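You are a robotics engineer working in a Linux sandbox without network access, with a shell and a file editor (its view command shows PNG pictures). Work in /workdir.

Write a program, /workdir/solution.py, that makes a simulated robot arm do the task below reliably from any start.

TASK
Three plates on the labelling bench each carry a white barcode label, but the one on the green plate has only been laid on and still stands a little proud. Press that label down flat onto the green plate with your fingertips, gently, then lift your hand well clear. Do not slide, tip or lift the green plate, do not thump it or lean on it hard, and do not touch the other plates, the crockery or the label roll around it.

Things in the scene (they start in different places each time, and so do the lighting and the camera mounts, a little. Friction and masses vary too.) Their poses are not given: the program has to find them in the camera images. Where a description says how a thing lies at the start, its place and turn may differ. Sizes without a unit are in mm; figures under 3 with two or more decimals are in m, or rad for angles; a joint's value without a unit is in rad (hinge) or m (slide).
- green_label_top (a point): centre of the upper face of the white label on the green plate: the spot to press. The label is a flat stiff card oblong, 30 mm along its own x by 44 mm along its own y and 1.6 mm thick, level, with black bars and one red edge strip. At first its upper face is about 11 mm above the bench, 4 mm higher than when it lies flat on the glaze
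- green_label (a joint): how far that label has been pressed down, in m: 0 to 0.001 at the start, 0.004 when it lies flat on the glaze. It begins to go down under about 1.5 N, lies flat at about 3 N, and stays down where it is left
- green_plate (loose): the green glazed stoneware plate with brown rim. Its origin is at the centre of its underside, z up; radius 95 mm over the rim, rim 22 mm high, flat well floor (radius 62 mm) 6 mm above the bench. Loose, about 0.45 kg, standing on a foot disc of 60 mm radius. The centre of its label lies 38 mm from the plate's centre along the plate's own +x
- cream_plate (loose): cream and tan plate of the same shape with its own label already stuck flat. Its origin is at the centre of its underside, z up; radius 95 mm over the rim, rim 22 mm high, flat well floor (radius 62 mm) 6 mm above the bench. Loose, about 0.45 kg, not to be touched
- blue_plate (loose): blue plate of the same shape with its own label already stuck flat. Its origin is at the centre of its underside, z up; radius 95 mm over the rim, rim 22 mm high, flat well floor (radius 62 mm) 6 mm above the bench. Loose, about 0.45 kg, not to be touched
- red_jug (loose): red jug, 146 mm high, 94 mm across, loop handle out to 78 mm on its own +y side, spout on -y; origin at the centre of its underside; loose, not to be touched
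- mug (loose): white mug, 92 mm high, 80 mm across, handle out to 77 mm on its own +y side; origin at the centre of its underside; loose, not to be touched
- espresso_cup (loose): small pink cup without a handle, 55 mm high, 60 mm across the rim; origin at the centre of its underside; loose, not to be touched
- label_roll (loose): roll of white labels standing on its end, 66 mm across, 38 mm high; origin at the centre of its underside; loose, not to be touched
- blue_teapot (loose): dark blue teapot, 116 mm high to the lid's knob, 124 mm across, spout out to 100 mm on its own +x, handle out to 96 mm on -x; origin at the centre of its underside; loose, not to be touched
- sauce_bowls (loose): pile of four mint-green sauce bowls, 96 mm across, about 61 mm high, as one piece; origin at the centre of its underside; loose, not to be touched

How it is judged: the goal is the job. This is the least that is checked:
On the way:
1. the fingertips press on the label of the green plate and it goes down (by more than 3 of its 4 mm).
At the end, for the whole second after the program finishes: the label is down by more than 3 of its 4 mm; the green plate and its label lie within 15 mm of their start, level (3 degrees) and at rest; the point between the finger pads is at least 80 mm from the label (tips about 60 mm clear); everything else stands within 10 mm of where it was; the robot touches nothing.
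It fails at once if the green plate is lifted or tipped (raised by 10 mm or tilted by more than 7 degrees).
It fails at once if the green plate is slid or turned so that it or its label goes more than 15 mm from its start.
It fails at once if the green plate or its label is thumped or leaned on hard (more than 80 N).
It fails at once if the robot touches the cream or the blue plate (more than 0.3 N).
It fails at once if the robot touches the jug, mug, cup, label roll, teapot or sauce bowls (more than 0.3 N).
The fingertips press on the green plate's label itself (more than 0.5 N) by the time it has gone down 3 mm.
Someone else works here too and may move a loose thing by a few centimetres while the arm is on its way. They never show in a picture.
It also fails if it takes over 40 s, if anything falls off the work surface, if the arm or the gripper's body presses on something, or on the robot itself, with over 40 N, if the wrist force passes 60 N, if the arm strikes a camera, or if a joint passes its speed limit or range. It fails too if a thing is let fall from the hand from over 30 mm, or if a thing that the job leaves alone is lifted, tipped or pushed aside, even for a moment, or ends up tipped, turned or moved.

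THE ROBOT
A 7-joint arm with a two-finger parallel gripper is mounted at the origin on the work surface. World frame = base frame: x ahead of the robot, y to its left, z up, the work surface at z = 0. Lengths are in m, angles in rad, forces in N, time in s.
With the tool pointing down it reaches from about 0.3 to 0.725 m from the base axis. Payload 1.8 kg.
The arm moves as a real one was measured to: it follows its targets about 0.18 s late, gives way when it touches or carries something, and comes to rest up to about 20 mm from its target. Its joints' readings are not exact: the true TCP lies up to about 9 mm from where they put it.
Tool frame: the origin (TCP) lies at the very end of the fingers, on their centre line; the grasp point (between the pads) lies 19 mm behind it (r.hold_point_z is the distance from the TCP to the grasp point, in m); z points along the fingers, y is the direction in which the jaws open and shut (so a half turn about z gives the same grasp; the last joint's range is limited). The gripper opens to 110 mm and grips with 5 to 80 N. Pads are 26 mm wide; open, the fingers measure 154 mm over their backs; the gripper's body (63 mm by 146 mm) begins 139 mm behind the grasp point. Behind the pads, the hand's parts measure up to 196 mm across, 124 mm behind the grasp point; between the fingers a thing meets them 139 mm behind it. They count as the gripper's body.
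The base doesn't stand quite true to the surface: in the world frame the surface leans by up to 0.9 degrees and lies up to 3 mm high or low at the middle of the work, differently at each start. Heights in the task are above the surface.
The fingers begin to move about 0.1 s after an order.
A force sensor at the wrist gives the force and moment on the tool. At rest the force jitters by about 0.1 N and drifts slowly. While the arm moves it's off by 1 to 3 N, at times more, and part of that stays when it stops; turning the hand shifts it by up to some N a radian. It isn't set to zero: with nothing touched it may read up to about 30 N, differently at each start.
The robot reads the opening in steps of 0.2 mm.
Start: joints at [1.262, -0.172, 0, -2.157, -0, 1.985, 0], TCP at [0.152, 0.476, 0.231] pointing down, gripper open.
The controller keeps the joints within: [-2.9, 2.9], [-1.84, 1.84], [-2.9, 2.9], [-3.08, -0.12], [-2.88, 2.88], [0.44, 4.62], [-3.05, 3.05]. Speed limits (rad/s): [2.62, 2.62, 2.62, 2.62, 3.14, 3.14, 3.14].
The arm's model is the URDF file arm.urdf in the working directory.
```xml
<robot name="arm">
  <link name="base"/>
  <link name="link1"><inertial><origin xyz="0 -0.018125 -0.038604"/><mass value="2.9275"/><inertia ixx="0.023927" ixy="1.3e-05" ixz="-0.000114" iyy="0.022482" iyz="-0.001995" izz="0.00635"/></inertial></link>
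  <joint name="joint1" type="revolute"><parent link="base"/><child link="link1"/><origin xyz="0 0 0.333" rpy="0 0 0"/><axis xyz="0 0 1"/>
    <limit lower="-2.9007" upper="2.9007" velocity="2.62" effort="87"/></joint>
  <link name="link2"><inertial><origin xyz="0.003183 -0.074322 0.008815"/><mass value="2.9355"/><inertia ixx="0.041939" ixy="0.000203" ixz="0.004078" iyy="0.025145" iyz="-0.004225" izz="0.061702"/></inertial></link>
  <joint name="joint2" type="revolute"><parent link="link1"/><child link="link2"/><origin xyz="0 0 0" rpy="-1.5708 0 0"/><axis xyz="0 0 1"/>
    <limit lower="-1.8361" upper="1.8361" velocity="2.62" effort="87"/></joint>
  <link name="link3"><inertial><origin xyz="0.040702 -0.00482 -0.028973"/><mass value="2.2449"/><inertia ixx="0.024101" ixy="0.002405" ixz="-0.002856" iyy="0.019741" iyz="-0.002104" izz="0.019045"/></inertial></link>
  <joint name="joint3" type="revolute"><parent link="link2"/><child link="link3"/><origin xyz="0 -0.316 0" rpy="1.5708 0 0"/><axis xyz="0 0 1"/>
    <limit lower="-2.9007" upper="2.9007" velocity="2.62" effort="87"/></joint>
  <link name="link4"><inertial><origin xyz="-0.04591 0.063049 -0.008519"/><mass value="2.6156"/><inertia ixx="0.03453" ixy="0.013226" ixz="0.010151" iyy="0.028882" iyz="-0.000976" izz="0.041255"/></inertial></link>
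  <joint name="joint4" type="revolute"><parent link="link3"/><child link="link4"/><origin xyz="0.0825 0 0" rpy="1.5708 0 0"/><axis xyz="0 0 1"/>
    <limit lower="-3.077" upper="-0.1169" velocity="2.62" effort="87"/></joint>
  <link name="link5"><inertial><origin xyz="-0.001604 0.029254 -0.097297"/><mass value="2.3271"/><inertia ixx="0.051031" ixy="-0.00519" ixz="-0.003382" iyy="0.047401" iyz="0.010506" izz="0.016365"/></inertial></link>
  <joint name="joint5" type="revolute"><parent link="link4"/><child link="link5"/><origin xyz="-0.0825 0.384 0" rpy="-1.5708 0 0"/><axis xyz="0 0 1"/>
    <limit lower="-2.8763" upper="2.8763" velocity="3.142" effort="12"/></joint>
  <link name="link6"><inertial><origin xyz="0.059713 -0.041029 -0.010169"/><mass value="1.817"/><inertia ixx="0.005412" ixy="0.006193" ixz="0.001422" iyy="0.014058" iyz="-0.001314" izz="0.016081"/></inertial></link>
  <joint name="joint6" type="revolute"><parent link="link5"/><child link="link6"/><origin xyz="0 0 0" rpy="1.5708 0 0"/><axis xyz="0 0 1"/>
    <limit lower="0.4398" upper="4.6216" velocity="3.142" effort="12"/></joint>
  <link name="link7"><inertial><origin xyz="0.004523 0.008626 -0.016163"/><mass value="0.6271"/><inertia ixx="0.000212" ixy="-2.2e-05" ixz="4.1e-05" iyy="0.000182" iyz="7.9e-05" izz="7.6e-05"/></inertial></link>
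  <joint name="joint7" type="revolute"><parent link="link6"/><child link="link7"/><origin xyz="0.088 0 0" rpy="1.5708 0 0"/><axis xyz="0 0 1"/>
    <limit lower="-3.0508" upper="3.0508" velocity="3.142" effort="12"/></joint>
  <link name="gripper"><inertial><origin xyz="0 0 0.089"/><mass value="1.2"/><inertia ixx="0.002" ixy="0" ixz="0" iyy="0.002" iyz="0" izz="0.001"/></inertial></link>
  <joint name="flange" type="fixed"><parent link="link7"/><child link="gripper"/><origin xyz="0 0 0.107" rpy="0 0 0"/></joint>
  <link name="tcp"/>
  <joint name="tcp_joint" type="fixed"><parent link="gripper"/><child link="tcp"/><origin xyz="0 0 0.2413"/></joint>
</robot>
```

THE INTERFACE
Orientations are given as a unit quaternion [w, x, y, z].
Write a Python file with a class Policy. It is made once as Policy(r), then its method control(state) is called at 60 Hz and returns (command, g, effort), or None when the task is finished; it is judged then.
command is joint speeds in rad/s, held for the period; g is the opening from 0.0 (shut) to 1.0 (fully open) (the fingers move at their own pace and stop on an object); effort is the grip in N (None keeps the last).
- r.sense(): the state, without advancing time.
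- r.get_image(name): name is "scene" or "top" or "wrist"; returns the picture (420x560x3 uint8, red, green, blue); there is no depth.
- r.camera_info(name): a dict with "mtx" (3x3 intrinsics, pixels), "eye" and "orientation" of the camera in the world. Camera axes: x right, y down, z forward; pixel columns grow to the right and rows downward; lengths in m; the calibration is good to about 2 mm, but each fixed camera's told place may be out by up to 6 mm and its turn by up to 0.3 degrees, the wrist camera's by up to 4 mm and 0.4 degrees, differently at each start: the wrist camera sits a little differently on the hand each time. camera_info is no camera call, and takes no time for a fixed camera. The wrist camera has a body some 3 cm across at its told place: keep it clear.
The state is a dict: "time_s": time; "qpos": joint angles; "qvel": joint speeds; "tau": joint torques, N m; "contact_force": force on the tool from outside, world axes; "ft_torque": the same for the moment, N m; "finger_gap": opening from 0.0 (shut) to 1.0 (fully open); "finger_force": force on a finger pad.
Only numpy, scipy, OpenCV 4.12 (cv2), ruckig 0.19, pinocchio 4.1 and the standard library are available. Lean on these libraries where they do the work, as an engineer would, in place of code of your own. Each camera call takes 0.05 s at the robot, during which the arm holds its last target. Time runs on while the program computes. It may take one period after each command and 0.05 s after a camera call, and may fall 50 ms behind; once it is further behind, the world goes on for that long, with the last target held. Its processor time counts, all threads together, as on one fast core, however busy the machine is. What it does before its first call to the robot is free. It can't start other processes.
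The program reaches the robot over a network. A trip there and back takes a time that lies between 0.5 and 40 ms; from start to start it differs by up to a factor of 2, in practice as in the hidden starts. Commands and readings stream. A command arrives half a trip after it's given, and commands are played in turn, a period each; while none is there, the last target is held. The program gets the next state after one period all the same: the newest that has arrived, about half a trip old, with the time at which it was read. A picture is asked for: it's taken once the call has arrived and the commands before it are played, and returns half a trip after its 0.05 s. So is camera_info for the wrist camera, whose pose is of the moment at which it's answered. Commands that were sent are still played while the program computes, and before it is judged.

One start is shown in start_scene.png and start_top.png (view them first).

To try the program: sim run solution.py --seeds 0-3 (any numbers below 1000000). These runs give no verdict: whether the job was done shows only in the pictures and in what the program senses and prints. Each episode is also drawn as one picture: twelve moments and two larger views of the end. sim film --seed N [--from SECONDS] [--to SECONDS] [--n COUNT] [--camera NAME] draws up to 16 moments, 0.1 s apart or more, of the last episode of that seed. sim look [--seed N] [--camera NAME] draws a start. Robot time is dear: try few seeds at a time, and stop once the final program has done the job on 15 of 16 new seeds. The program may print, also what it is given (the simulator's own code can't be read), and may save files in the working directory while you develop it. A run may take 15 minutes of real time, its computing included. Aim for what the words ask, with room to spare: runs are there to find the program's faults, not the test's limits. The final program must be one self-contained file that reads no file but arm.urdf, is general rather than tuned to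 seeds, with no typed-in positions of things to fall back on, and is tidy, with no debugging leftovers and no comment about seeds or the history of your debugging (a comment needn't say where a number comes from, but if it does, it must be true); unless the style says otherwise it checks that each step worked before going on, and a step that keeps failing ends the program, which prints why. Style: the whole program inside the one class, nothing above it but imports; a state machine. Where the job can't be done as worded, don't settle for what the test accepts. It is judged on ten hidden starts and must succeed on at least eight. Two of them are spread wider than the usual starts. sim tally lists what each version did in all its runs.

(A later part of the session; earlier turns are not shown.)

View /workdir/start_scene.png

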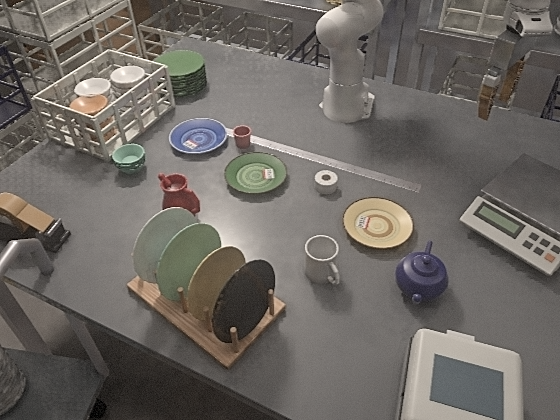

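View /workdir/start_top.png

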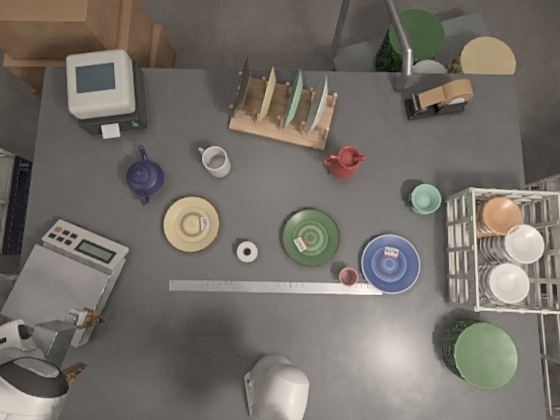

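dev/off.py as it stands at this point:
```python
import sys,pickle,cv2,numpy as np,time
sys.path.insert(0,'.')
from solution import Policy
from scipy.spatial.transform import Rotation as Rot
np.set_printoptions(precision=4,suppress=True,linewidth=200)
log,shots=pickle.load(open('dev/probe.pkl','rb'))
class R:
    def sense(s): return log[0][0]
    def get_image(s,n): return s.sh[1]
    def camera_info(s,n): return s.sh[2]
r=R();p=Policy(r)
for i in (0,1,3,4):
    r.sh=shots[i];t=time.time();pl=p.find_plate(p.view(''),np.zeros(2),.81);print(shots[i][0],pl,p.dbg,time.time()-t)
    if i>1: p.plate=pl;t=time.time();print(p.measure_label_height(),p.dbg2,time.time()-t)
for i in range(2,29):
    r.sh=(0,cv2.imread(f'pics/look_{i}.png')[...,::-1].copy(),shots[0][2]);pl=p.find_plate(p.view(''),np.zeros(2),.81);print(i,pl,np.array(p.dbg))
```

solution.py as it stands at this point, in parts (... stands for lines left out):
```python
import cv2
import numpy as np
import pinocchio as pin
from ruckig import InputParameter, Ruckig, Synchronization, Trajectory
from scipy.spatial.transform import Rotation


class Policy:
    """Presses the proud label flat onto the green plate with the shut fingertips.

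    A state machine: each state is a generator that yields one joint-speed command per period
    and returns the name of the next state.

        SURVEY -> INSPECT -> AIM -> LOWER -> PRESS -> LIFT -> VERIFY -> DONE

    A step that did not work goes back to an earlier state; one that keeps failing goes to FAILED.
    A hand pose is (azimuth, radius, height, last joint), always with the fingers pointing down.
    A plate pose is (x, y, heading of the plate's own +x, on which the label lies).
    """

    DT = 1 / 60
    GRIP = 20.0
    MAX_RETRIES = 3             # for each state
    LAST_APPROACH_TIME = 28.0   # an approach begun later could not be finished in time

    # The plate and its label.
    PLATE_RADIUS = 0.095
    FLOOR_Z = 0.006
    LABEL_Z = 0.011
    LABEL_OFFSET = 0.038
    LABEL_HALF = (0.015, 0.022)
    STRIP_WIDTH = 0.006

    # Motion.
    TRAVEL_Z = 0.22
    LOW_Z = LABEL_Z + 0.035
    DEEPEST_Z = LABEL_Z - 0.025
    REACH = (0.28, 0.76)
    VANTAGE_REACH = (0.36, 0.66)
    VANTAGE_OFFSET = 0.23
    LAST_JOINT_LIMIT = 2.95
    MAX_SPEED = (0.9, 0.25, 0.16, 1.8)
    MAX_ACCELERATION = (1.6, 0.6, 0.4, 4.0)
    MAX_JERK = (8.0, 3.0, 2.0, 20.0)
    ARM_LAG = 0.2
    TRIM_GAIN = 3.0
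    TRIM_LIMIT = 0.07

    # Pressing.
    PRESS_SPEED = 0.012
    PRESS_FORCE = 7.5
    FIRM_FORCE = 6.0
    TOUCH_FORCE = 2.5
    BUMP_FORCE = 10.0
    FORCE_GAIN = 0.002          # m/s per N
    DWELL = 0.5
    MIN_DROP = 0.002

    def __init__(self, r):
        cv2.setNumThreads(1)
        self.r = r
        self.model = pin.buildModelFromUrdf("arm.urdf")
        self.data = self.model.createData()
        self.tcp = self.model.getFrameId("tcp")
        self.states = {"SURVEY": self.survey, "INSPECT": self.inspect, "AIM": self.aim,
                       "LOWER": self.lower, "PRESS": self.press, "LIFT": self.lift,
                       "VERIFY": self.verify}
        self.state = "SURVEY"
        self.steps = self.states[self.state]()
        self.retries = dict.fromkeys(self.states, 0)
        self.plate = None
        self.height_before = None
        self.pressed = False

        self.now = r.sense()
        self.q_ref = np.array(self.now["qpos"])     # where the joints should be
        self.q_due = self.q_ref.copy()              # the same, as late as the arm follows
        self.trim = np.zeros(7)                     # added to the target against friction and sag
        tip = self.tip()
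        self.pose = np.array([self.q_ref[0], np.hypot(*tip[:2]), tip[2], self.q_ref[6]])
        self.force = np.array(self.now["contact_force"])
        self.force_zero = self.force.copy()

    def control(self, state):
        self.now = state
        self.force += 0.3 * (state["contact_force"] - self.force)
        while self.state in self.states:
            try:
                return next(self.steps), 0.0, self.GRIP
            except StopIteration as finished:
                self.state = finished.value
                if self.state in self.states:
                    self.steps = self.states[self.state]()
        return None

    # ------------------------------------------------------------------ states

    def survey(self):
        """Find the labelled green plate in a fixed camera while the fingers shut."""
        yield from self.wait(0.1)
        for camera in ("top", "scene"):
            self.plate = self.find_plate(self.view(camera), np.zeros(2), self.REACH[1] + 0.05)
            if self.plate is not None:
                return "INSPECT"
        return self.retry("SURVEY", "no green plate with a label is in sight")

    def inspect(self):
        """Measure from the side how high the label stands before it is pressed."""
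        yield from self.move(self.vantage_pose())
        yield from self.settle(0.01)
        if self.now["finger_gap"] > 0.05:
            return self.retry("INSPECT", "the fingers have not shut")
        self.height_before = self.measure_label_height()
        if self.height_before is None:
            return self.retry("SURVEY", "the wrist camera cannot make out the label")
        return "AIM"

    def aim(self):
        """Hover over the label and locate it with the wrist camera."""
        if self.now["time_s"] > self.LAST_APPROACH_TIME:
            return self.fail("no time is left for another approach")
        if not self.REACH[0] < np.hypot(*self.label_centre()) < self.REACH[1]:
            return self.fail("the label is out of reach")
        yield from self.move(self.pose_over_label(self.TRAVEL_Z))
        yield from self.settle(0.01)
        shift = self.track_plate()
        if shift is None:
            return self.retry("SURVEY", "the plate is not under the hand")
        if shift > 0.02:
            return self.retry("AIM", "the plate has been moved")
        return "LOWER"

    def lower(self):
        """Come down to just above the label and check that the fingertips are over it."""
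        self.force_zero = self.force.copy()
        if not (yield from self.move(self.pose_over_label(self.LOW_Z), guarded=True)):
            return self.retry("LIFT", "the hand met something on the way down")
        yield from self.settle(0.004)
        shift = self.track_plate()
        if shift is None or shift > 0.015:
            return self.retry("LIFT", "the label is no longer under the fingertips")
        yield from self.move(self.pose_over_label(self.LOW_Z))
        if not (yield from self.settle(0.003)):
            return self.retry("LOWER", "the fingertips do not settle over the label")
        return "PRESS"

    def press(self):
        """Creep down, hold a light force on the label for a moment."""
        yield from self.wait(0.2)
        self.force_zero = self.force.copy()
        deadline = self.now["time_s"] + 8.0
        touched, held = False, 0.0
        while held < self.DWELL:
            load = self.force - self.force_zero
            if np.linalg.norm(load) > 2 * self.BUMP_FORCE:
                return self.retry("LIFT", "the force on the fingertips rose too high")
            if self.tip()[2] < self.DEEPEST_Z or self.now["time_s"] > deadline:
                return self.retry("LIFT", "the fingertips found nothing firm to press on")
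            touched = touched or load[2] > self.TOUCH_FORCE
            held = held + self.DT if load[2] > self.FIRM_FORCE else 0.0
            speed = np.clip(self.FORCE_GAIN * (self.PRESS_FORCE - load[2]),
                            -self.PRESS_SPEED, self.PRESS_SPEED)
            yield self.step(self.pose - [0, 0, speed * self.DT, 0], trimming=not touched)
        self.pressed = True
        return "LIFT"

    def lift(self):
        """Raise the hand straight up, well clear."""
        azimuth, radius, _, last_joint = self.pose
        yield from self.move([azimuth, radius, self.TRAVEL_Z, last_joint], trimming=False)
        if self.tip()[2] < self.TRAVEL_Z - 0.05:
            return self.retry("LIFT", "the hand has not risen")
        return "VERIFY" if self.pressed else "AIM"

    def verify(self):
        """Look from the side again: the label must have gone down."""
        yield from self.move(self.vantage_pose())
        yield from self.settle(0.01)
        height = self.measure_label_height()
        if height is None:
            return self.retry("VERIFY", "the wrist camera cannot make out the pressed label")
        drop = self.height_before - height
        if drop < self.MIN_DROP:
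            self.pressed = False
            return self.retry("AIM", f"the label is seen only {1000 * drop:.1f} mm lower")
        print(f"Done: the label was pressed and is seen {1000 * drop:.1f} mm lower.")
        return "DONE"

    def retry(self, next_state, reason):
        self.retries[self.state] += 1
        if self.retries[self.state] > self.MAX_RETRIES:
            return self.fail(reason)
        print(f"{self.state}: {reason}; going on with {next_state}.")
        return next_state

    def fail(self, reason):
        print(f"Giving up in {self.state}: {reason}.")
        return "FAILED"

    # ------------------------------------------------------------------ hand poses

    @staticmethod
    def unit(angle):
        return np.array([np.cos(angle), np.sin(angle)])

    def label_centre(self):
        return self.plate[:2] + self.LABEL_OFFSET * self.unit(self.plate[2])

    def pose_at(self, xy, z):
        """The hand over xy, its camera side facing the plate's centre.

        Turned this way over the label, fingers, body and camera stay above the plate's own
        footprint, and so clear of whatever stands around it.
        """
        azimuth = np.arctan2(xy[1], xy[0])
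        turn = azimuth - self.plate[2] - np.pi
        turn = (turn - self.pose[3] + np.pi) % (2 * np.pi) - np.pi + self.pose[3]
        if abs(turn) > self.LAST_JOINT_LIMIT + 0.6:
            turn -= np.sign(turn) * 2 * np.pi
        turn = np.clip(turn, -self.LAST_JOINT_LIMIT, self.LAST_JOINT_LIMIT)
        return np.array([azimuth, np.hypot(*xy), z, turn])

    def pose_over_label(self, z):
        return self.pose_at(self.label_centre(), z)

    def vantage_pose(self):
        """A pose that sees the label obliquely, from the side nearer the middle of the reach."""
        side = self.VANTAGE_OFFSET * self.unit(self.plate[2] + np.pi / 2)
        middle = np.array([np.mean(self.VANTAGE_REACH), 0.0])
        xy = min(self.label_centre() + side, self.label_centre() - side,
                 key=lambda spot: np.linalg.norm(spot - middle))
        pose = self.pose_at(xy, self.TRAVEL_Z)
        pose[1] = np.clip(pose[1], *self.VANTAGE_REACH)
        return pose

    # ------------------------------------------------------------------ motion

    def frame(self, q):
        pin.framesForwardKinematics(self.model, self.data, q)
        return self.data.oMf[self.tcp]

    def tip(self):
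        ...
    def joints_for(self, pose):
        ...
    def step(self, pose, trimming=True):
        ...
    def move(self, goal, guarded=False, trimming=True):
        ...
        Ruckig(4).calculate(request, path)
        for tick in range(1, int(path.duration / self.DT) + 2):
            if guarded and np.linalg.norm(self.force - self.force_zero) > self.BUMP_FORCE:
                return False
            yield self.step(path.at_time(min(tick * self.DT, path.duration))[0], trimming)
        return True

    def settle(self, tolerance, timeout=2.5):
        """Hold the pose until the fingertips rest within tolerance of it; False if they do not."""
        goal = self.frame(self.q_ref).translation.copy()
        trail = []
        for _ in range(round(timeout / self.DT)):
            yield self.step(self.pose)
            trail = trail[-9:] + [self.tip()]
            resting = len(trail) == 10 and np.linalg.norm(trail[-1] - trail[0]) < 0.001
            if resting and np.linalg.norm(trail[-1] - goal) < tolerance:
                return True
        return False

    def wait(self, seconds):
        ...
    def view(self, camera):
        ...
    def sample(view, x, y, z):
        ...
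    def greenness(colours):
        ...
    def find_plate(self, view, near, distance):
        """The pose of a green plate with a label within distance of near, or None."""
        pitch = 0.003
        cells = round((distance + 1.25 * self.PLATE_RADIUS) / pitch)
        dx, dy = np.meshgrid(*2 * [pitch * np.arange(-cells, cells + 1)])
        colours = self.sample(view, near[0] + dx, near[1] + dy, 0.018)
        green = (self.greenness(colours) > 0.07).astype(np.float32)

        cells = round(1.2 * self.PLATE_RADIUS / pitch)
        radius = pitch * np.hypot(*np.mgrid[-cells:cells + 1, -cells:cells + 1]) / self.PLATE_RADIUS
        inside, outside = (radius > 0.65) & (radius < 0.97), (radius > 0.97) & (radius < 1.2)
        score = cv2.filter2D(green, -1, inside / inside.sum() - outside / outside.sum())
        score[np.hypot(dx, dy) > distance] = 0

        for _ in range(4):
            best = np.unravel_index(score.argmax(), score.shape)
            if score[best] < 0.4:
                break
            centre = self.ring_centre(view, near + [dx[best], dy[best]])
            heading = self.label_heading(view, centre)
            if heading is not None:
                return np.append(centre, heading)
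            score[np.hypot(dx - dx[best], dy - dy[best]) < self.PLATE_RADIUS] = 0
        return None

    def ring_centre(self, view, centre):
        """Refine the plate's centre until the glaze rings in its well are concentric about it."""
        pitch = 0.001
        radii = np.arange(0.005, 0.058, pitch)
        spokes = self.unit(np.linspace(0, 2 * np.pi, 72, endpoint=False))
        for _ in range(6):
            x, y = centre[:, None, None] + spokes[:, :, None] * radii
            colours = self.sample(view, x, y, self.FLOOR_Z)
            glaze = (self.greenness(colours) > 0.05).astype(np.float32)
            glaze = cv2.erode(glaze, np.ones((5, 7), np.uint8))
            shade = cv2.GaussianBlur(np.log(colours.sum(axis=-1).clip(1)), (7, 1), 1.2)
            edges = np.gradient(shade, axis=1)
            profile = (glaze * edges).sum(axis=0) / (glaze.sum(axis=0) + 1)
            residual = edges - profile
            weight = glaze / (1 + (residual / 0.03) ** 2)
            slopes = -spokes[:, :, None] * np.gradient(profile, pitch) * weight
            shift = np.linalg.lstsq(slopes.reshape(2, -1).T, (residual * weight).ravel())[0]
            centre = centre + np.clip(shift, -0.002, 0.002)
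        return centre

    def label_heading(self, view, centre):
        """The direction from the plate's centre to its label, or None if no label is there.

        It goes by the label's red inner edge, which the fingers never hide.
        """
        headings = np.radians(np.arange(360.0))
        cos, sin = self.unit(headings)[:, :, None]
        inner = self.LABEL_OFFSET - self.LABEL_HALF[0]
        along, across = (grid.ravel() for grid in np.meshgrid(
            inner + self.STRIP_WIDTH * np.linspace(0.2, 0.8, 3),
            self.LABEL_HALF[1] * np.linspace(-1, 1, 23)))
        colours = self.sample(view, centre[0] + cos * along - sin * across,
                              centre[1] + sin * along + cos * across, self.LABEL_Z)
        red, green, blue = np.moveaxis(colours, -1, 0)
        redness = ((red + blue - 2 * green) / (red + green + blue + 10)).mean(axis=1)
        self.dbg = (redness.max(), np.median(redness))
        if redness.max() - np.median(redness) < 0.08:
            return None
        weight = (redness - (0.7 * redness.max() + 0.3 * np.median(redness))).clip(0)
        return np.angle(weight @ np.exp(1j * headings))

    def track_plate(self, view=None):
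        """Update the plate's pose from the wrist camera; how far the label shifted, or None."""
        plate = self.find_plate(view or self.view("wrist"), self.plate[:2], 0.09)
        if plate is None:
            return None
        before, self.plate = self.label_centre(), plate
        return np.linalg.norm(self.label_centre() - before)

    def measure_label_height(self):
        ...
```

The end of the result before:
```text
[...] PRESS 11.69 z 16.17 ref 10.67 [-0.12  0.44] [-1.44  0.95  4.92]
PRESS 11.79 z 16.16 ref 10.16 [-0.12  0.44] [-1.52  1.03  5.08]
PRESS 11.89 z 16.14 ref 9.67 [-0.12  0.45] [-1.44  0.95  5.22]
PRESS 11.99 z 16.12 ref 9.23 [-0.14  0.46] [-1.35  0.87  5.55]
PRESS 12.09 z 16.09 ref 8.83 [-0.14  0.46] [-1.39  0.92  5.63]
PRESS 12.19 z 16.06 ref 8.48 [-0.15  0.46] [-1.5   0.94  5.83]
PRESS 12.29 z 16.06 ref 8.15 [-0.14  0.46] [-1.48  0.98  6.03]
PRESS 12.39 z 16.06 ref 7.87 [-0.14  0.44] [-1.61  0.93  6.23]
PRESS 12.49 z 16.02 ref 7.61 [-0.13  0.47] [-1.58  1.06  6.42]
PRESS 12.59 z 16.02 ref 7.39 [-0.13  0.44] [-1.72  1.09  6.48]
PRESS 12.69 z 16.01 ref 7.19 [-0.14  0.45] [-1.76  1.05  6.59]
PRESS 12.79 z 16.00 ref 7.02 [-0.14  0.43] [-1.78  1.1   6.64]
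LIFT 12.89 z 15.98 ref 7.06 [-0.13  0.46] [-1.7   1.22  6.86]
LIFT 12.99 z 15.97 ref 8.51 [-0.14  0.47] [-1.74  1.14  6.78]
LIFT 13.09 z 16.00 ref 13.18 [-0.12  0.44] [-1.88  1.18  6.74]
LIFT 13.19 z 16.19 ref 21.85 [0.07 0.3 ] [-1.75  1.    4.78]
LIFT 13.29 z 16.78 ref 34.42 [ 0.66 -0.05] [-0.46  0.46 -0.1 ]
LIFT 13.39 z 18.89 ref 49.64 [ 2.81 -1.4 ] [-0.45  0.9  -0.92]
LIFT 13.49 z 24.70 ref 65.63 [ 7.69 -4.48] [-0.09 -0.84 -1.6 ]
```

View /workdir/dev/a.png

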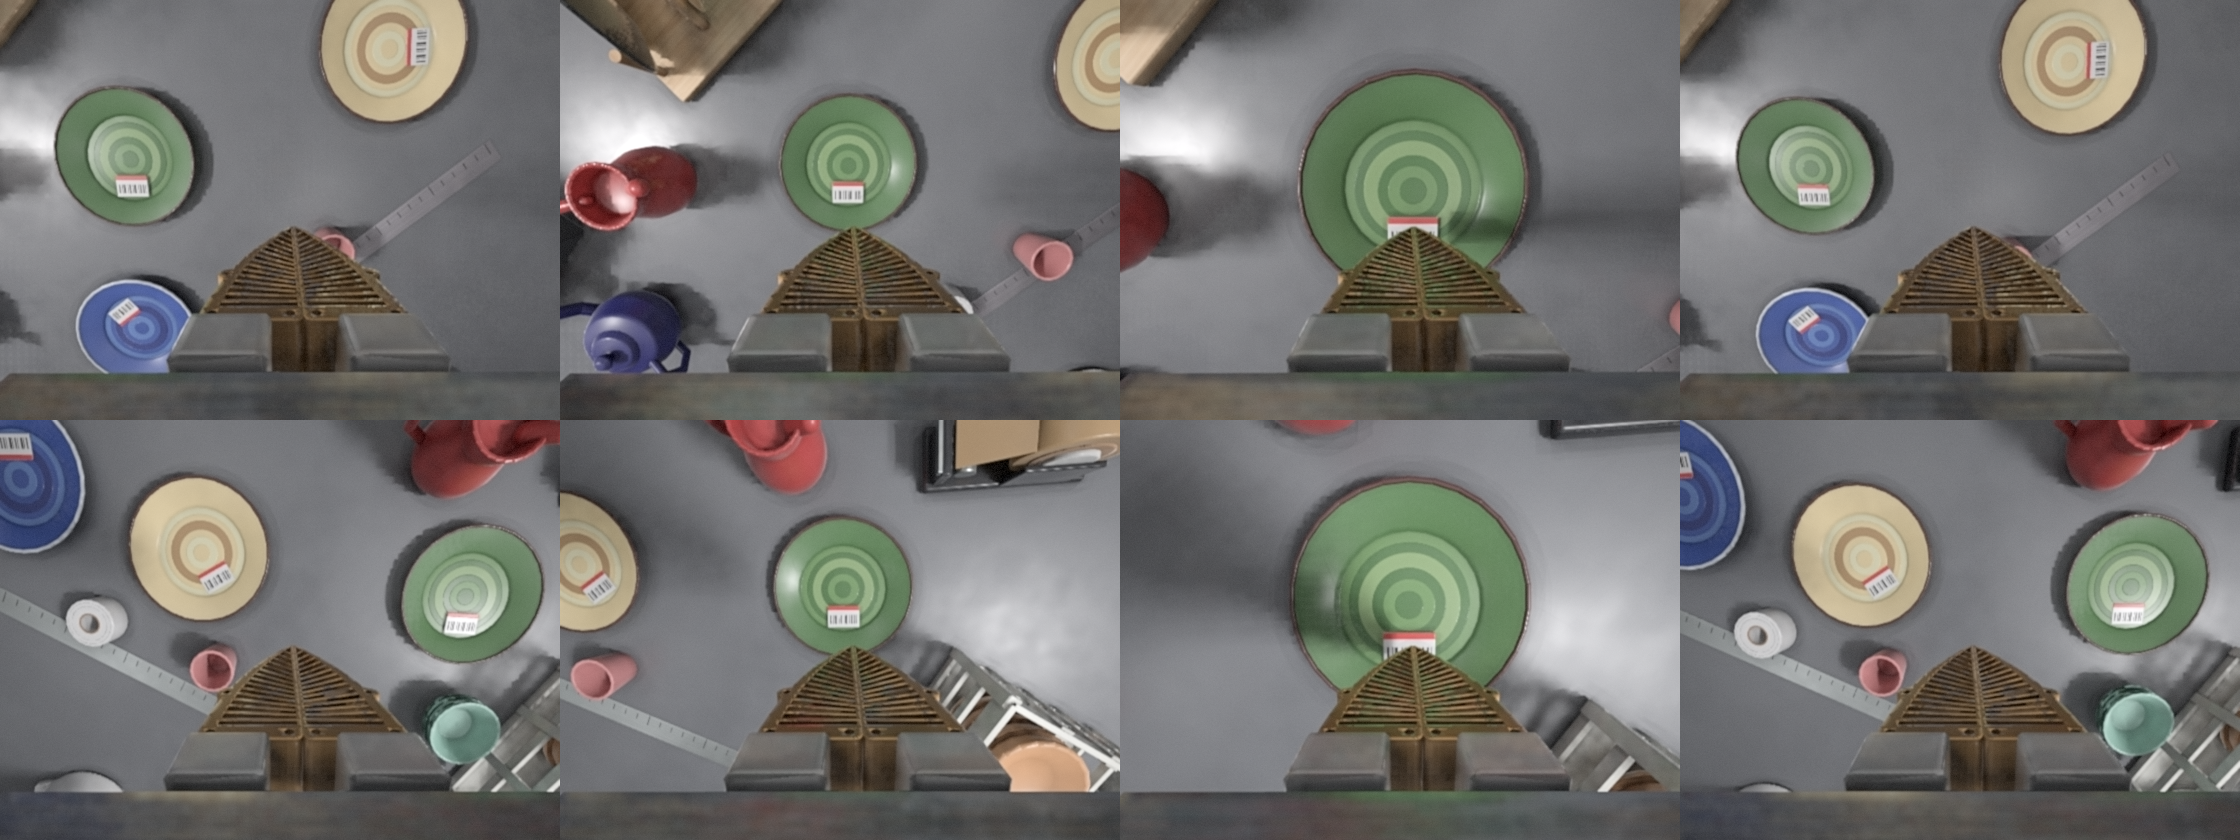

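```bash
cd /workdir; python3 - <<'E'
import re
s=open('solution.py').read()
def cut(a,b,new):
    global s
    i=s.index(a); j=s.index(b,i) if b else len(s); s=s[:i]+new+s[j:]
cut('    """Presses the proud','    def control','''    """Presses the proud label flat onto the green plate with the shut fingertips.

    A state machine: each state is a generator that yields one joint-speed command per period
    and returns the name of the next state.

        SURVEY -> AIM -> LOWER -> PRESS -> LIFT -> VERIFY -> DONE

    A step that did not work goes back to an earlier state; one that keeps failing ends the
    program through RETREAT -> FAILED.
    A hand pose is (azimuth, radius, height, last joint), always with the fingers pointing down.
    A plate pose is (x, y, heading of the plate's own +x, on which the label lies).
    """

    DT = 1 / 60
    GRIP = 20.0
    MAX_RETRIES = 3             # for each state
    LAST_DESCENT_TIME = 28.0    # leaves time to press and lift clear

    # The plate and its label.
    PLATE_RADIUS = 0.095
    FLOOR_Z = 0.006
    LABEL_Z = 0.011
    LABEL_OFFSET = 0.038
    LABEL_SIZE = (0.030, 0.044)
    STRIP_WIDTH = 0.006

    # Motion. The limits are for the four parts of a hand pose.
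    TRAVEL_Z = 0.21
    LOW_Z = LABEL_Z + 0.035
    DEEPEST_Z = LABEL_Z - 0.025
    REACH = (0.30, 0.755)
    LAST_JOINT_LIMIT = 2.9
    MAX_SPEED = (0.9, 0.25, 0.16, 1.8)
    MAX_ACCELERATION = (1.6, 0.6, 0.4, 4.0)
    MAX_JERK = (8.0, 3.0, 2.0, 20.0)
    ARM_LAG = 0.2
    TRIM_GAIN = 3.0
    TRIM_LIMIT = 0.07

    # Pressing.
    PRESS_SPEED = 0.012
    FORCE_GAIN = 0.002          # m/s per N
    ONSET_FORCE = 0.9           # less than the label needs to begin to move
    TOUCH_FORCE = 2.5
    FIRM_FORCE = 6.0            # twice what lays the label flat
    PRESS_FORCE = 7.5
    BUMP_FORCE = 12.0
    DWELL = 0.5
    LOOK_PERIOD = 0.8
    AIM_TOLERANCE = 0.008
    STROKE = (0.002, 0.006)     # give that is taken for the label's 3 to 4 mm

    def __init__(self, r):
        cv2.setNumThreads(1)
        self.r = r
        self.model = pin.buildModelFromUrdf("arm.urdf")
        self.data = self.model.createData()
        self.tcp = self.model.getFrameId("tcp")
        self.states = {"SURVEY": self.survey, "AIM": self.aim, "LOWER": self.lower,
                       "PRESS": self.press, "LIFT": self.lift, "VERIFY": self.verify,
                       "RETREAT": self.retreat}
        self.state = "SURVEY"
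        self.steps = self.states[self.state]()
        self.retries = dict.fromkeys(self.states, 0)
        self.plate = None
        self.stop = None            # where the fingertips came to a firm stop in this approach
        self.stroke = None          # how far they sank between the first touch and that stop
        self.earlier_stop = None    # the stop of an earlier press on the label

        self.now = r.sense()
        self.q_ref = np.array(self.now["qpos"])     # where the joints should be
        self.q_due = self.q_ref.copy()              # the same, as late as the arm follows
        self.trim = np.zeros(7)                     # added to the target against friction and sag
        tip = self.tip()
        self.pose = np.array([self.q_ref[0], np.hypot(*tip[:2]), tip[2], self.q_ref[6]])
        self.force = np.array(self.now["contact_force"])
        self.force_zero = self.force.copy()

''')
cut('    def survey','    # ------------------------------------------------------------------ hand poses','''    def survey(self):
        """Find the labelled green plate in a fixed camera."""
        yield from self.wait(0.1)
        for camera in ("top", "scene"):
            plate = self.find_plate(self.view(camera), np.zeros(2), self.REACH[1] + 0.05)
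            if plate is not None:
                self.plate = plate
                return "AIM"
        return self.retry("SURVEY", "no green plate with a label is in sight")

    def aim(self):
        """Hover over the label and locate it with the wrist camera."""
        self.stop = None
        yield from self.move(self.pose_over_label(self.TRAVEL_Z))
        yield from self.settle(0.01)
        if self.now["finger_gap"] > 0.05:
            return self.retry("AIM", "the fingers have not shut")
        shift = self.track_plate()
        if shift is None:
            return self.retry("SURVEY", "the plate is not under the hand")
        if shift > 0.02:
            return self.retry("AIM", "the label is not where it was seen before")
        return "LOWER"

    def lower(self):
        """Come down to just above the label and check that the fingertips are over it."""
        if self.now["time_s"] > self.LAST_DESCENT_TIME:
            return self.fail("no time is left for another press")
        if not self.REACH[0] < np.hypot(*self.label_centre()) < self.REACH[1]:
            return self.fail("the label is out of reach")
        self.force_zero = self.force.copy()
        if not (yield from self.move(self.pose_over_label(self.LOW_Z), guarded=True)):
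            return self.retry("LIFT", "the hand met something on the way down")
        yield from self.settle(0.004)
        shift = self.track_plate()
        if shift is None or shift > 0.015:
            return self.retry("LIFT", "the label is no longer under the fingertips")
        yield from self.move(self.pose_over_label(self.LOW_Z))
        if not (yield from self.settle(0.004)):
            return self.retry("LOWER", "the fingertips do not settle over the label")
        return "PRESS"

    def press(self):
        """Creep down, watching the label, until a light force has been held against a firm stop."""
        yield from self.wait(0.2)
        self.force_zero = self.force.copy()
        deadline, next_look = self.now["time_s"] + 8.0, self.now["time_s"] + self.LOOK_PERIOD
        heights, loads, touch_z = [], [], None
        while not self.is_firm(heights, loads):
            load, z = self.force - self.force_zero, self.tip()[2]
            heights.append(z)
            loads.append(load[2])
            if touch_z is None and load[2] > self.TOUCH_FORCE:
                touch_z = z
            if np.linalg.norm(load) > self.BUMP_FORCE + self.PRESS_FORCE:
                return self.retry("LIFT", "the force on the fingertips rose too high")
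            if touch_z is not None and touch_z - z > self.STROKE[1]:
                return self.retry("LIFT", "what is touched gives further than the label can")
            if z < self.DEEPEST_Z or self.now["time_s"] > deadline:
                return self.retry("LIFT", "the fingertips found nothing firm to press on")
            if touch_z is None and load[2] < self.ONSET_FORCE and self.now["time_s"] > next_look:
                next_look = self.now["time_s"] + self.LOOK_PERIOD
                if not self.label_is_at(self.tip()):
                    return self.retry("LIFT", "the label is no longer under the fingertips")
            speed = np.clip(self.FORCE_GAIN * (self.PRESS_FORCE - load[2]),
                            -self.PRESS_SPEED, self.PRESS_SPEED)
            yield self.step(self.pose - [0, 0, speed * self.DT, 0], trimming=touch_z is None)
        self.stop, self.stroke = self.tip(), self.felt_stroke(np.array(heights), np.array(loads))
        return "LIFT"

    def lift(self):
        """Raise the hand well clear."""
        yield from self.rise()
        if self.tip()[2] < self.TRAVEL_Z - 0.05:
            return self.retry("LIFT", "the hand has not risen")
        return "AIM" if self.stop is None else "VERIFY"

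    def verify(self):
        """The press must have been on the label, and the label must have gone down to its stop.

        If its give was not felt, a second press has to end at the same height as the first.
        """
        yield from self.settle(0.01)
        if not self.label_is_at(self.stop):
            return self.retry("AIM", "the label is not seen where the fingertips pressed")
        if self.STROKE[0] < self.stroke < self.STROKE[1]:
            print(f"Done: the label went down {1000 * self.stroke:.1f} mm to a firm stop.")
            return "DONE"
        if self.earlier_stop is not None and abs(self.stop[2] - self.earlier_stop[2]) < 0.001:
            print("Done: pressed twice to the same firm stop, though no clear give was felt.")
            return "DONE"
        self.earlier_stop = self.stop
        return self.retry("AIM", f"the label gave {1000 * self.stroke:.1f} mm, not 3 to 4")

    def retreat(self):
        """Leave the hand clear of everything after a failure."""
        yield from self.rise()
        return "FAILED"

    def retry(self, next_state, reason):
        self.retries[self.state] += 1
        if self.retries[self.state] > self.MAX_RETRIES:
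            return self.fail(reason)
        print(f"{self.state}: {reason}; going on with {next_state}.")
        return next_state

    def fail(self, reason):
        print(f"Giving up in {self.state}: {reason}.")
        return "RETREAT"

    # ------------------------------------------------------------------ touch

    def is_firm(self, heights, loads):
        """Whether the fingertips have stood still under a firm load for the whole dwell."""
        ticks = round(self.DWELL / self.DT)
        return (len(loads) >= ticks and min(loads[-ticks:]) > self.FIRM_FORCE
                and np.ptp(heights[-ticks:]) < 0.0005)

    def felt_stroke(self, heights, loads):
        """How far the fingertips sank after they were last free of load."""
        in_air = heights > heights[-1] + self.STROKE[1]
        baseline = np.median(loads[in_air][-45:]) if in_air.any() else 0.0
        free = np.flatnonzero(loads < baseline + self.ONSET_FORCE)
        return heights[free[-1] if free.size else 0] - heights[-1]

''')
cut('    def pose_at','    # ------------------------------------------------------------------ motion','''    def pose_over_label(self, z):
        """The hand over the label, its camera side facing the plate's centre.

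        Turned this way, the shut fingers, the body and the camera stay over the plate, and so
        clear of whatever stands around it.
        """
        x, y = self.label_centre()
        azimuth = np.arctan2(y, x)
        turn = (azimuth - self.plate[2] - self.pose[3]) % (2 * np.pi) - np.pi + self.pose[3]
        if abs(turn) > self.LAST_JOINT_LIMIT + 0.6:
            turn -= np.sign(turn) * 2 * np.pi
        return np.array([azimuth, np.clip(np.hypot(x, y), *self.REACH), z,
                         np.clip(turn, -self.LAST_JOINT_LIMIT, self.LAST_JOINT_LIMIT)])

''')
s=s.replace('''    def settle(''','''    def rise(self):
        """Go straight up to travel height, untrimmed because the hand may start in contact."""
        azimuth, radius, _, last_joint = self.pose
        yield from self.move([azimuth, radius, self.TRAVEL_Z, last_joint], trimming=False)

    def settle(''')
s=s.replace("self.LABEL_HALF[0]","self.LABEL_SIZE[0] / 2").replace("self.LABEL_HALF[1] * np.linspace(-1, 1, 23)","self.LABEL_SIZE[1] * np.linspace(-0.5, 0.5, 23)")
s=s.replace("        self.dbg = (redness.max(), np.median(redness))\n","").replace("It goes by the label's red inner edge, which the fingers never hide.","It goes by the label's red inner edge, which stays in view under the fingertips.")
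cut('    def track_plate',None,'''    def track_plate(self):
        """Update the plate's pose from the wrist camera; how far the label shifted, or None."""
        plate = self.find_plate(self.view("wrist"), self.plate[:2], 0.09)
        if plate is None:
            return None
        before, self.plate = self.label_centre(), plate
        return np.linalg.norm(self.label_centre() - before)

    def label_is_at(self, point):
        """Whether the wrist camera sees the label's centre straight under point."""
        return (self.track_plate() is not None
                and np.linalg.norm(self.label_centre() - point[:2]) < self.AIM_TOLERANCE)
''')
open('solution.py','w').write(s)
t=open('dev/tail.py').read()
t=re.sub(r"    def measure_label_height.*\n.*\n","",t)
open('dev/tail.py','w').write(t)
E
cat > dev/off3.py <<'E'
import sys,pickle,cv2,numpy as np,time,glob
sys.path.insert(0,'.')
from solution import Policy
np.set_printoptions(precision=4,suppress=True,linewidth=200)
src=open('solution.py').read()
class R:
    def sense(s): return log[0][1]
for n in sorted(glob.glob('dev/log_*.pkl')):
    log,shots=pickle.load(open(n,'rb'))
    ps=[]
    for th in ('0.05','0.02'):
        g={};exec(src.replace('colours) > 0.05','colours) > '+th),g);ps.append(g['Policy'](R()))
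    for st,t,im,P,e,pl in shots[1:]:
        t=time.time();print(st,[p.find_plate((im.astype('f4'),P,e),pl[:2],.09) for p in ps],round((time.time()-t)/2,3))
# kinematic envelope
p=Policy(R());q0=p.q_ref.copy();pose0=p.pose.copy()
for r in (.3,.34,.5,.72,.755):
    p.q_ref=q0.copy();p.pose=pose0.copy();V=[];Q=[]
    for goal in ([-.8,r,.21,2.9],[-.8,r,-.025,2.9],[-.8,r,.21,2.9]):
        for v in p.move(goal,trimming=False): V.append(abs(v));Q.append(p.q_ref)
    print(r,np.max(V,0),np.min(Q,0),np.max(Q,0))
E
python3 dev/off3.py
```

```text
INSPECT [array([0.6125, 0.061 , 2.4523]), array([0.6125, 0.061 , 2.4524])] 0.024
AIM [array([0.6123, 0.0607, 2.4576]), array([0.6124, 0.0607, 2.4576])] 0.018
LOWER [array([0.6104, 0.0635, 2.4609]), array([0.6104, 0.0635, 2.4609])] 0.021
VERIFY [array([0.6122, 0.0606, 2.4684]), array([0.6123, 0.0606, 2.4683])] 0.019
INSPECT [array([ 0.6219, -0.3582, -2.7124]), array([ 0.6219, -0.3582, -2.7125])] 0.018
AIM [array([ 0.6157, -0.3529, -2.7027]), array([ 0.6157, -0.3529, -2.7027])] 0.018
LOWER [array([ 0.6162, -0.3503, -2.6959]), array([ 0.6162, -0.3503, -2.6959])] 0.019
VERIFY [array([ 0.6225, -0.363 , -2.7629]), array([ 0.6232, -0.3659, -2.8004])] 0.016
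VERIFY [array([ 0.6202, -0.3587, -2.715 ]), array([ 0.6202, -0.3586, -2.7146])] 0.016
VERIFY [array([ 0.6226, -0.3617, -2.7294]), array([ 0.6233, -0.3623, -2.7256])] 0.017
VERIFY [array([ 0.6217, -0.361 , -2.7432]), array([ 0.623 , -0.3621, -2.7343])] 0.015
0.3 [0.9    0.6586 0.     0.3222 0.     0.7313 1.2657] [-0.8    -0.8308 -0.0001 -3.0386  0.      1.9067  0.    ] [ 1.2621 -0.172  -0.0001 -2.1605  0.      2.8097  2.9   ]
0.34 [0.9    0.5654 0.     0.2946 0.     0.6307 1.2657] [-0.8    -0.6782 -0.0001 -2.9159  0.      1.9682  0.    ] [ 1.2621 -0.1196 -0.0001 -2.1605  0.      2.7957  2.9   ]
0.5 [0.9    0.3552 0.     0.2334 0.     0.4163 1.2657] [-0.7999 -0.172  -0.0001 -2.4012  0.      1.9885  0.    ] [ 1.2621  0.2395 -0.0001 -2.1605  0.      2.6403  2.9   ]
0.72 [0.9    0.3618 0.     0.5323 0.     0.3676 1.2657] [-0.7999 -0.172  -0.0001 -2.1605  0.      1.7748  0.    ] [ 1.2621  0.7805 -0.0001 -1.2081  0.      2.2476  2.9   ]
0.755 [0.9    0.4999 0.     0.7893 0.     0.4141 1.2657] [-0.7999 -0.172  -0.0001 -2.1605  0.      1.645   0.    ] [ 1.2621  0.9073 -0.0001 -0.8824  0.      2.145   2.9   ]
```

```bash
cd /workdir; cat > dev/off4.py <<'E'
import sys,pickle,cv2,numpy as np,time,glob
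np.set_printoptions(precision=1,suppress=True,linewidth=200)
src=open('solution.py').read()
class R:
    def sense(s): return log[0][1]
log,shots=pickle.load(open(sorted(glob.glob('dev/log_*.pkl'))[1],'rb'))
g={};exec(src.replace('for _ in range(6):','for _ in range(14):\n            print(centre*1e3-[620,-358],end="")'),g);p=g['Policy'](R())
out=[]
for st,t,im,P,e,pl in shots[1:]:
    v=(im.astype('f4'),P,e);r=p.find_plate(v,pl[:2],.09);print(r[2])
    x,y=np.meshgrid(*2*[np.arange(-.11,.11,.0007)]);a=p.sample(v,x+r[0],y+r[1],.006).clip(0,255).astype('u1');b=a.copy();b[p.greenness(a.astype('f4'))<.05]=0;cv2.circle(a,(157,157),2,(255,0,0));out.append(np.vstack([a,b]))
cv2.imwrite('dev/a.png',np.hstack(out)[...,::-1])
E
python3 dev/off4.py
```

View /workdir/dev/a.png

```text
[ 0.5 -3.2][ 0.9 -1.4][ 1.4 -0.6][ 1.7 -0.3][ 1.8 -0.3][ 1.8 -0.2][ 1.9 -0.2][ 1.9 -0.2][ 1.9 -0.2][ 1.9 -0.2][ 1.9 -0.2][ 1.9 -0.2][ 1.9 -0.2][ 1.9 -0.2]-2.7123634442393967
[-4.1  5.8][-4.2  5.3][-4.3  5.2][-4.3  5.1][-4.3  5.1][-4.3  5.1][-4.3  5.1][-4.3  5.1][-4.3  5.1][-4.3  5.1][-4.3  5.1][-4.3  5.1][-4.3  5.1][-4.3  5.1]-2.7026681756471413
[1.7 8.1][-0.3  7.9][-2.3  7.8][-3.4  7.7][-3.7  7.7][-3.8  7.7][-3.8  7.7][-3.8  7.7][-3.8  7.7][-3.8  7.7][-3.8  7.7][-3.8  7.7][-3.8  7.7][-3.8  7.7]-2.6958999274581132
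[ 2.2 -7.3][ 2.3 -7.3][ 2.4 -7.1][ 2.4 -6.8][ 2.5 -6.4][ 2.5 -5.7][ 2.5 -5. ][ 2.5 -4.4][ 2.4 -3.6][ 1.9 -2.2][ 0.8 -0.6][ 0.9 -0.6][ 1.  -0.6][ 1.  -0.5]-2.7155431578140554
[-0.5 -5. ][-0.6 -3.9][-0.6 -2.2][-0.3 -1.3][ 0.  -0.9][ 0.2 -0.7][ 0.2 -0.7][ 0.2 -0.6][ 0.2 -0.6][ 0.2 -0.6][ 0.3 -0.6][ 0.3 -0.6][ 0.3 -0.6][ 0.3 -0.6]-2.7139232848428865
[ 3.2 -6.7][ 3.1 -6.4][ 3. -6.][ 2.9 -5.6][ 2.8 -5. ][ 2.8 -4.5][ 2.6 -3.7][ 2.1 -2.5][ 0.9 -0.8][ 0.8 -0.7][ 0.8 -0.7][ 0.8 -0.7][ 0.8 -0.7][ 0.8 -0.7]-2.7081904929722356
[ 2.6 -6.7][ 2.5 -6.2][ 2.4 -5.7][ 2.3 -5.2][ 2.3 -4.8][ 2.1 -4.1][ 1.7 -3. ][ 0.6 -1.2][ 0.7 -0.8][ 0.7 -0.7][ 0.7 -0.7][ 0.8 -0.7][ 0.8 -0.7][ 0.8 -0.7]-2.718689433901298
```

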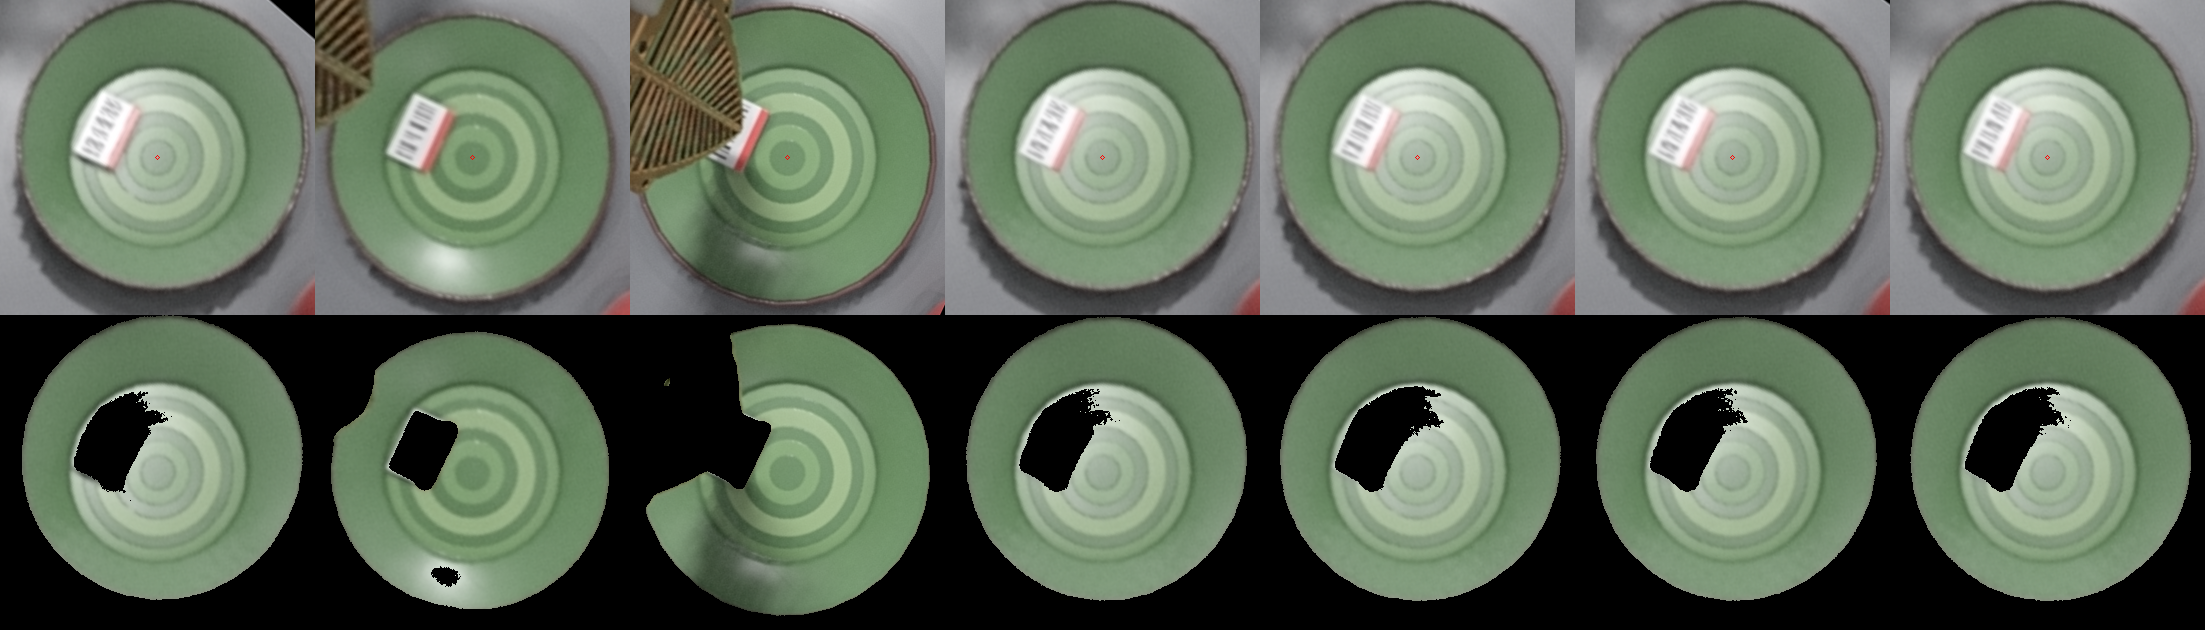

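```bash
cd /workdir; python3 - <<'E'
s=open('solution.py').read()
i=s.index('    def ring_centre'); j=s.index('    def label_heading')
s=s[:i]+'''    def ring_centre(self, view, guess):
        """Refine the plate's centre until the glaze rings in its well are concentric about it."""
        pitch = 0.001
        radii = np.arange(0.005, 0.058, pitch)
        spokes = self.unit(np.linspace(0, 2 * np.pi, 60, endpoint=False))[:, :, None]

        def ring_edges(centre):
            """The edges along each spoke, where they lie on glaze, and their mean over spokes."""
            colours = self.sample(view, *(centre[:, None, None] + spokes * radii), self.FLOOR_Z)
            glaze = (self.greenness(colours) > 0.04).astype(np.float32)
            glaze = cv2.erode(glaze, np.ones((5, 7), np.uint8))
            shade = cv2.GaussianBlur(np.log(colours.sum(axis=-1).clip(1)), (7, 1), 1.2)
            edges = np.gradient(shade, axis=1)
            return edges, glaze, (glaze * edges).sum(axis=0) / (glaze.sum(axis=0) + 1)

        offsets = (-0.005, 0.0, 0.005)
        centre = max((guess + [dx, dy] for dx in offsets for dy in offsets),
                     key=lambda start: np.std(ring_edges(start)[2]))
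        for _ in range(15):
            edges, glaze, profile = ring_edges(centre)
            residual = edges - profile
            weight = glaze / (1 + (residual / 0.03) ** 2)
            slopes = -spokes * np.gradient(profile, pitch) * weight
            shift = np.linalg.lstsq(slopes.reshape(2, -1).T, (residual * weight).ravel())[0]
            centre = centre + np.clip(shift, -0.002, 0.002)
            if np.linalg.norm(shift) < 0.0001:
                break
        return centre

'''+s[j:]
open('solution.py','w').write(s)
E
python3 dev/off3.py | head -11; sed -i 's/,p.dbg,/,/; s/,np.array(p.dbg)//; /if i>1/d' dev/off.py; python3 dev/off.py | grep -c None; mkdir -p dev/old; mv dev/log_* dev/old
cat solution.py dev/tail.py > dev/logged.py; sim run dev/logged.py --seeds 12,22,23,32
```

```text
INSPECT [array([0.6195, 0.0676, 2.4637]), array([0.6195, 0.0676, 2.4637])] 0.019
AIM [array([0.6124, 0.0607, 2.4577]), array([0.6124, 0.0607, 2.4577])] 0.02
LOWER [array([0.6104, 0.0635, 2.4609]), array([0.6104, 0.0635, 2.4609])] 0.019
VERIFY [array([0.6183, 0.0685, 2.5579]), array([0.6183, 0.0685, 2.5579])] 0.017
INSPECT [array([ 0.6268, -0.367 , -2.7491]), array([ 0.6268, -0.367 , -2.7491])] 0.022
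AIM [array([ 0.6157, -0.3529, -2.7025]), array([ 0.6157, -0.3529, -2.7025])] 0.013
LOWER [array([ 0.6163, -0.3503, -2.6957]), array([ 0.6163, -0.3503, -2.6957])] 0.011
VERIFY [array([ 0.6277, -0.366 , -2.6311]), array([ 0.6277, -0.366 , -2.6311])] 0.01
VERIFY [array([ 0.6245, -0.3679, -2.77  ]), array([ 0.6245, -0.3679, -2.77  ])] 0.008
VERIFY [array([ 0.6243, -0.3682, -2.8025]), array([ 0.6243, -0.3682, -2.8025])] 0.013
VERIFY [array([ 0.6226, -0.3691, -2.8902]), array([ 0.6226, -0.3691, -2.8902])] 0.01
0
seed 12: ran (16.17 s, 0.14 s of it while the program computed)
  peaks (forces smoothed over 0.04 s; joint_speed as a share of its limit): {'wrist_N': 7.3, 'joint_speed': 0.35}
  printed:
    0.0 SURVEY tip [0.1519 0.476  0.2298] tip-label None dF [0. 0. 0.]
    0.1 AIM tip [0.1519 0.476  0.2298] tip-label [-429.   833.8] dF [ 0. -0. -0.]
      track AIM 11.4 [ 0.6159 -0.3531 -2.7042]
    4.22 LOWER tip [ 0.58   -0.3591  0.21  ] tip-label [-1.5 10.1] dF [0. 0. 0.]
      track LOWER 2.4 [ 0.6161 -0.3502 -2.6881]
    7.23 PRESS tip [ 0.585  -0.3672  0.0479] tip-label [ 3.1 -0.4] dF [ 0.2 -0.1  0.2]
      track PRESS 0.1 [ 0.6163 -0.3504 -2.693 ]
      track PRESS 0.2 [ 0.6163 -0.3501 -2.6817]
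      track PRESS 0.1 [ 0.6163 -0.35   -2.6812]
    11.87 LIFT tip [ 0.5814 -0.3669  0.0159] tip-label [-0.8 -0. ] dF [-1.9  1.3  6.7]
    13.75 VERIFY tip [ 0.5939 -0.3749  0.2014] tip-label [11.6 -8. ] dF [-0.4 -0.2  0.5]
      track VERIFY 2.7 [ 0.6164 -0.3531 -2.6945]
    Done: the label went down 3.2 mm to a firm stop.
    14.77 DONE tip [ 0.5817 -0.3672  0.2127] tip-label [-0.4  2.3] dF [-0.1  0.5 -0.4]
    dev/log_1799218381522.pkl
seed 22: ran (16.97 s, 0.07 s of it while the program computed)
  peaks (forces smoothed over 0.04 s; joint_speed as a share of its limit): {'wrist_N': 7.44, 'joint_speed': 0.35}
  printed:
    0.0 SURVEY tip [0.1518 0.476  0.2298] tip-label None dF [0. 0. 0.]
    0.1 AIM tip [0.1519 0.476  0.2298] tip-label [-242.   845.3] dF [-0. -0.  0.]
      track AIM 9.4 [ 0.4261 -0.3533 -2.4303]
    4.38 LOWER tip [ 0.3931 -0.3706  0.2098] tip-label [-4.2  7.5] dF [0. 0. 0.]
      track LOWER 3.4 [ 0.4263 -0.3499 -2.4316]
    7.89 PRESS tip [ 0.3959 -0.3764  0.0442] tip-label [-1.6 -1.8] dF [-0.4  0.3 -0.1]
      track PRESS 0.6 [ 0.4267 -0.3501 -2.4281]
      track PRESS 0.4 [ 0.4269 -0.3498 -2.4281]
      track PRESS 0.1 [ 0.4269 -0.3497 -2.4287]
    12.69 LIFT tip [ 0.3975 -0.3745  0.0116] tip-label [-0.6  0.1] dF [-1.3  1.1  6.8]
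    14.59 VERIFY tip [ 0.4078 -0.3843  0.2016] tip-label [ 9.7 -9.7] dF [0.4 0.  0.3]
      track VERIFY 4.0 [ 0.4266 -0.3536 -2.4241]
    Done: the label went down 3.8 mm to a firm stop.
    15.61 DONE tip [ 0.3971 -0.3742  0.2124] tip-label [-0.8  4.3] dF [ 0.1 -0.3 -0.1]
    dev/log_1799218382999.pkl
seed 23: ran (15.82 s, 0.12 s of it while the program computed)
  peaks (forces smoothed over 0.04 s; joint_speed as a share of its limit): {'wrist_N': 7.28, 'joint_speed': 0.54}
  printed:
    0.0 SURVEY tip [0.1519 0.476  0.2298] tip-label None dF [0. 0. 0.]
    0.1 AIM tip [0.1519 0.476  0.2298] tip-label [-501.9  290.6] dF [ 0. -0. -0.]
      track AIM 11.0 [ 0.6384  0.2106 -0.8076]
    3.33 LOWER tip [0.6562 0.1843 0.2107] tip-label [-8.5  1.1] dF [0. 0. 0.]
      track LOWER 3.6 [ 0.6356  0.213  -0.8111]
    6.61 PRESS tip [0.6612 0.1855 0.0446] tip-label [-0.6  0.1] dF [ 0.1 -0.7 -0.1]
      track PRESS 0.2 [ 0.6355  0.2131 -0.8059]
      track PRESS 0.4 [ 0.6353  0.2133 -0.803 ]
      track PRESS 0.2 [ 0.6353  0.2133 -0.8079]
    11.5 LIFT tip [0.6611 0.1855 0.0136] tip-label [-0.4 -0.3] dF [-1.8  0.   6.7]
    13.4 VERIFY tip [0.6754 0.1896 0.2017] tip-label [13.9  3.7] dF [-0.7  0.4  0.8]
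      track VERIFY 4.2 [ 0.6385  0.2106 -0.8052]
    Done: the label went down 4.2 mm to a firm stop.
    14.42 DONE tip [0.6618 0.1857 0.2126] tip-label [-3.1  2.5] dF [-0.3  0.5 -0.3]
    dev/log_1799218381794.pkl
seed 32: ran (15.27 s, 0.07 s of it while the program computed)
  peaks (forces smoothed over 0.04 s; joint_speed as a share of its limit): {'wrist_N': 7.13, 'joint_speed': 0.56}
  printed:
    0.0 SURVEY tip [0.1519 0.476  0.2298] tip-label None dF [0. 0. 0.]
    0.1 AIM tip [0.1519 0.476  0.2298] tip-label [-347.1   66.2] dF [ 0. -0. -0.]
      track AIM 17.5 [0.5318 0.3658 2.1121]
    2.51 LOWER tip [0.4928 0.4175 0.2096] tip-label [-19.3  19.1] dF [0. 0. 0.]
      track LOWER 4.8 [0.5279 0.3686 2.1098]
    5.98 PRESS tip [0.5081 0.401  0.0451] tip-label [-0.3 -0.3] dF [ 0.4 -0.4  0. ]
      track PRESS 0.5 [0.5278 0.368  2.0996]
      track PRESS 0.5 [0.5279 0.3677 2.1053]
      track PRESS 1.1 [0.5278 0.3685 2.092 ]
    10.98 LIFT tip [0.5085 0.4013 0.0125] tip-label [-0.3 -0.1] dF [-1.9 -1.2  6.7]
    12.88 VERIFY tip [0.5193 0.41   0.2021] tip-label [10.4  8.6] dF [0.1 0.5 0.2]
      track VERIFY 4.2 [0.5317 0.3666 2.1005]
    Done: the label went down 4.1 mm to a firm stop.
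    13.92 DONE tip [0.5082 0.4013 0.2124] tip-label [-4.3  1.9] dF [-0.2  0.2  0.1]
    dev/log_1799218382999.pkl
seed 12 drawn, picture: /workdir/pics/film_7_12.png
seed 22 drawn, picture: /workdir/pics/film_7_22.png
seed 23 drawn, picture: /workdir/pics/film_7_23.png
seed 32 drawn, picture: /workdir/pics/film_7_32.png
4 run
```

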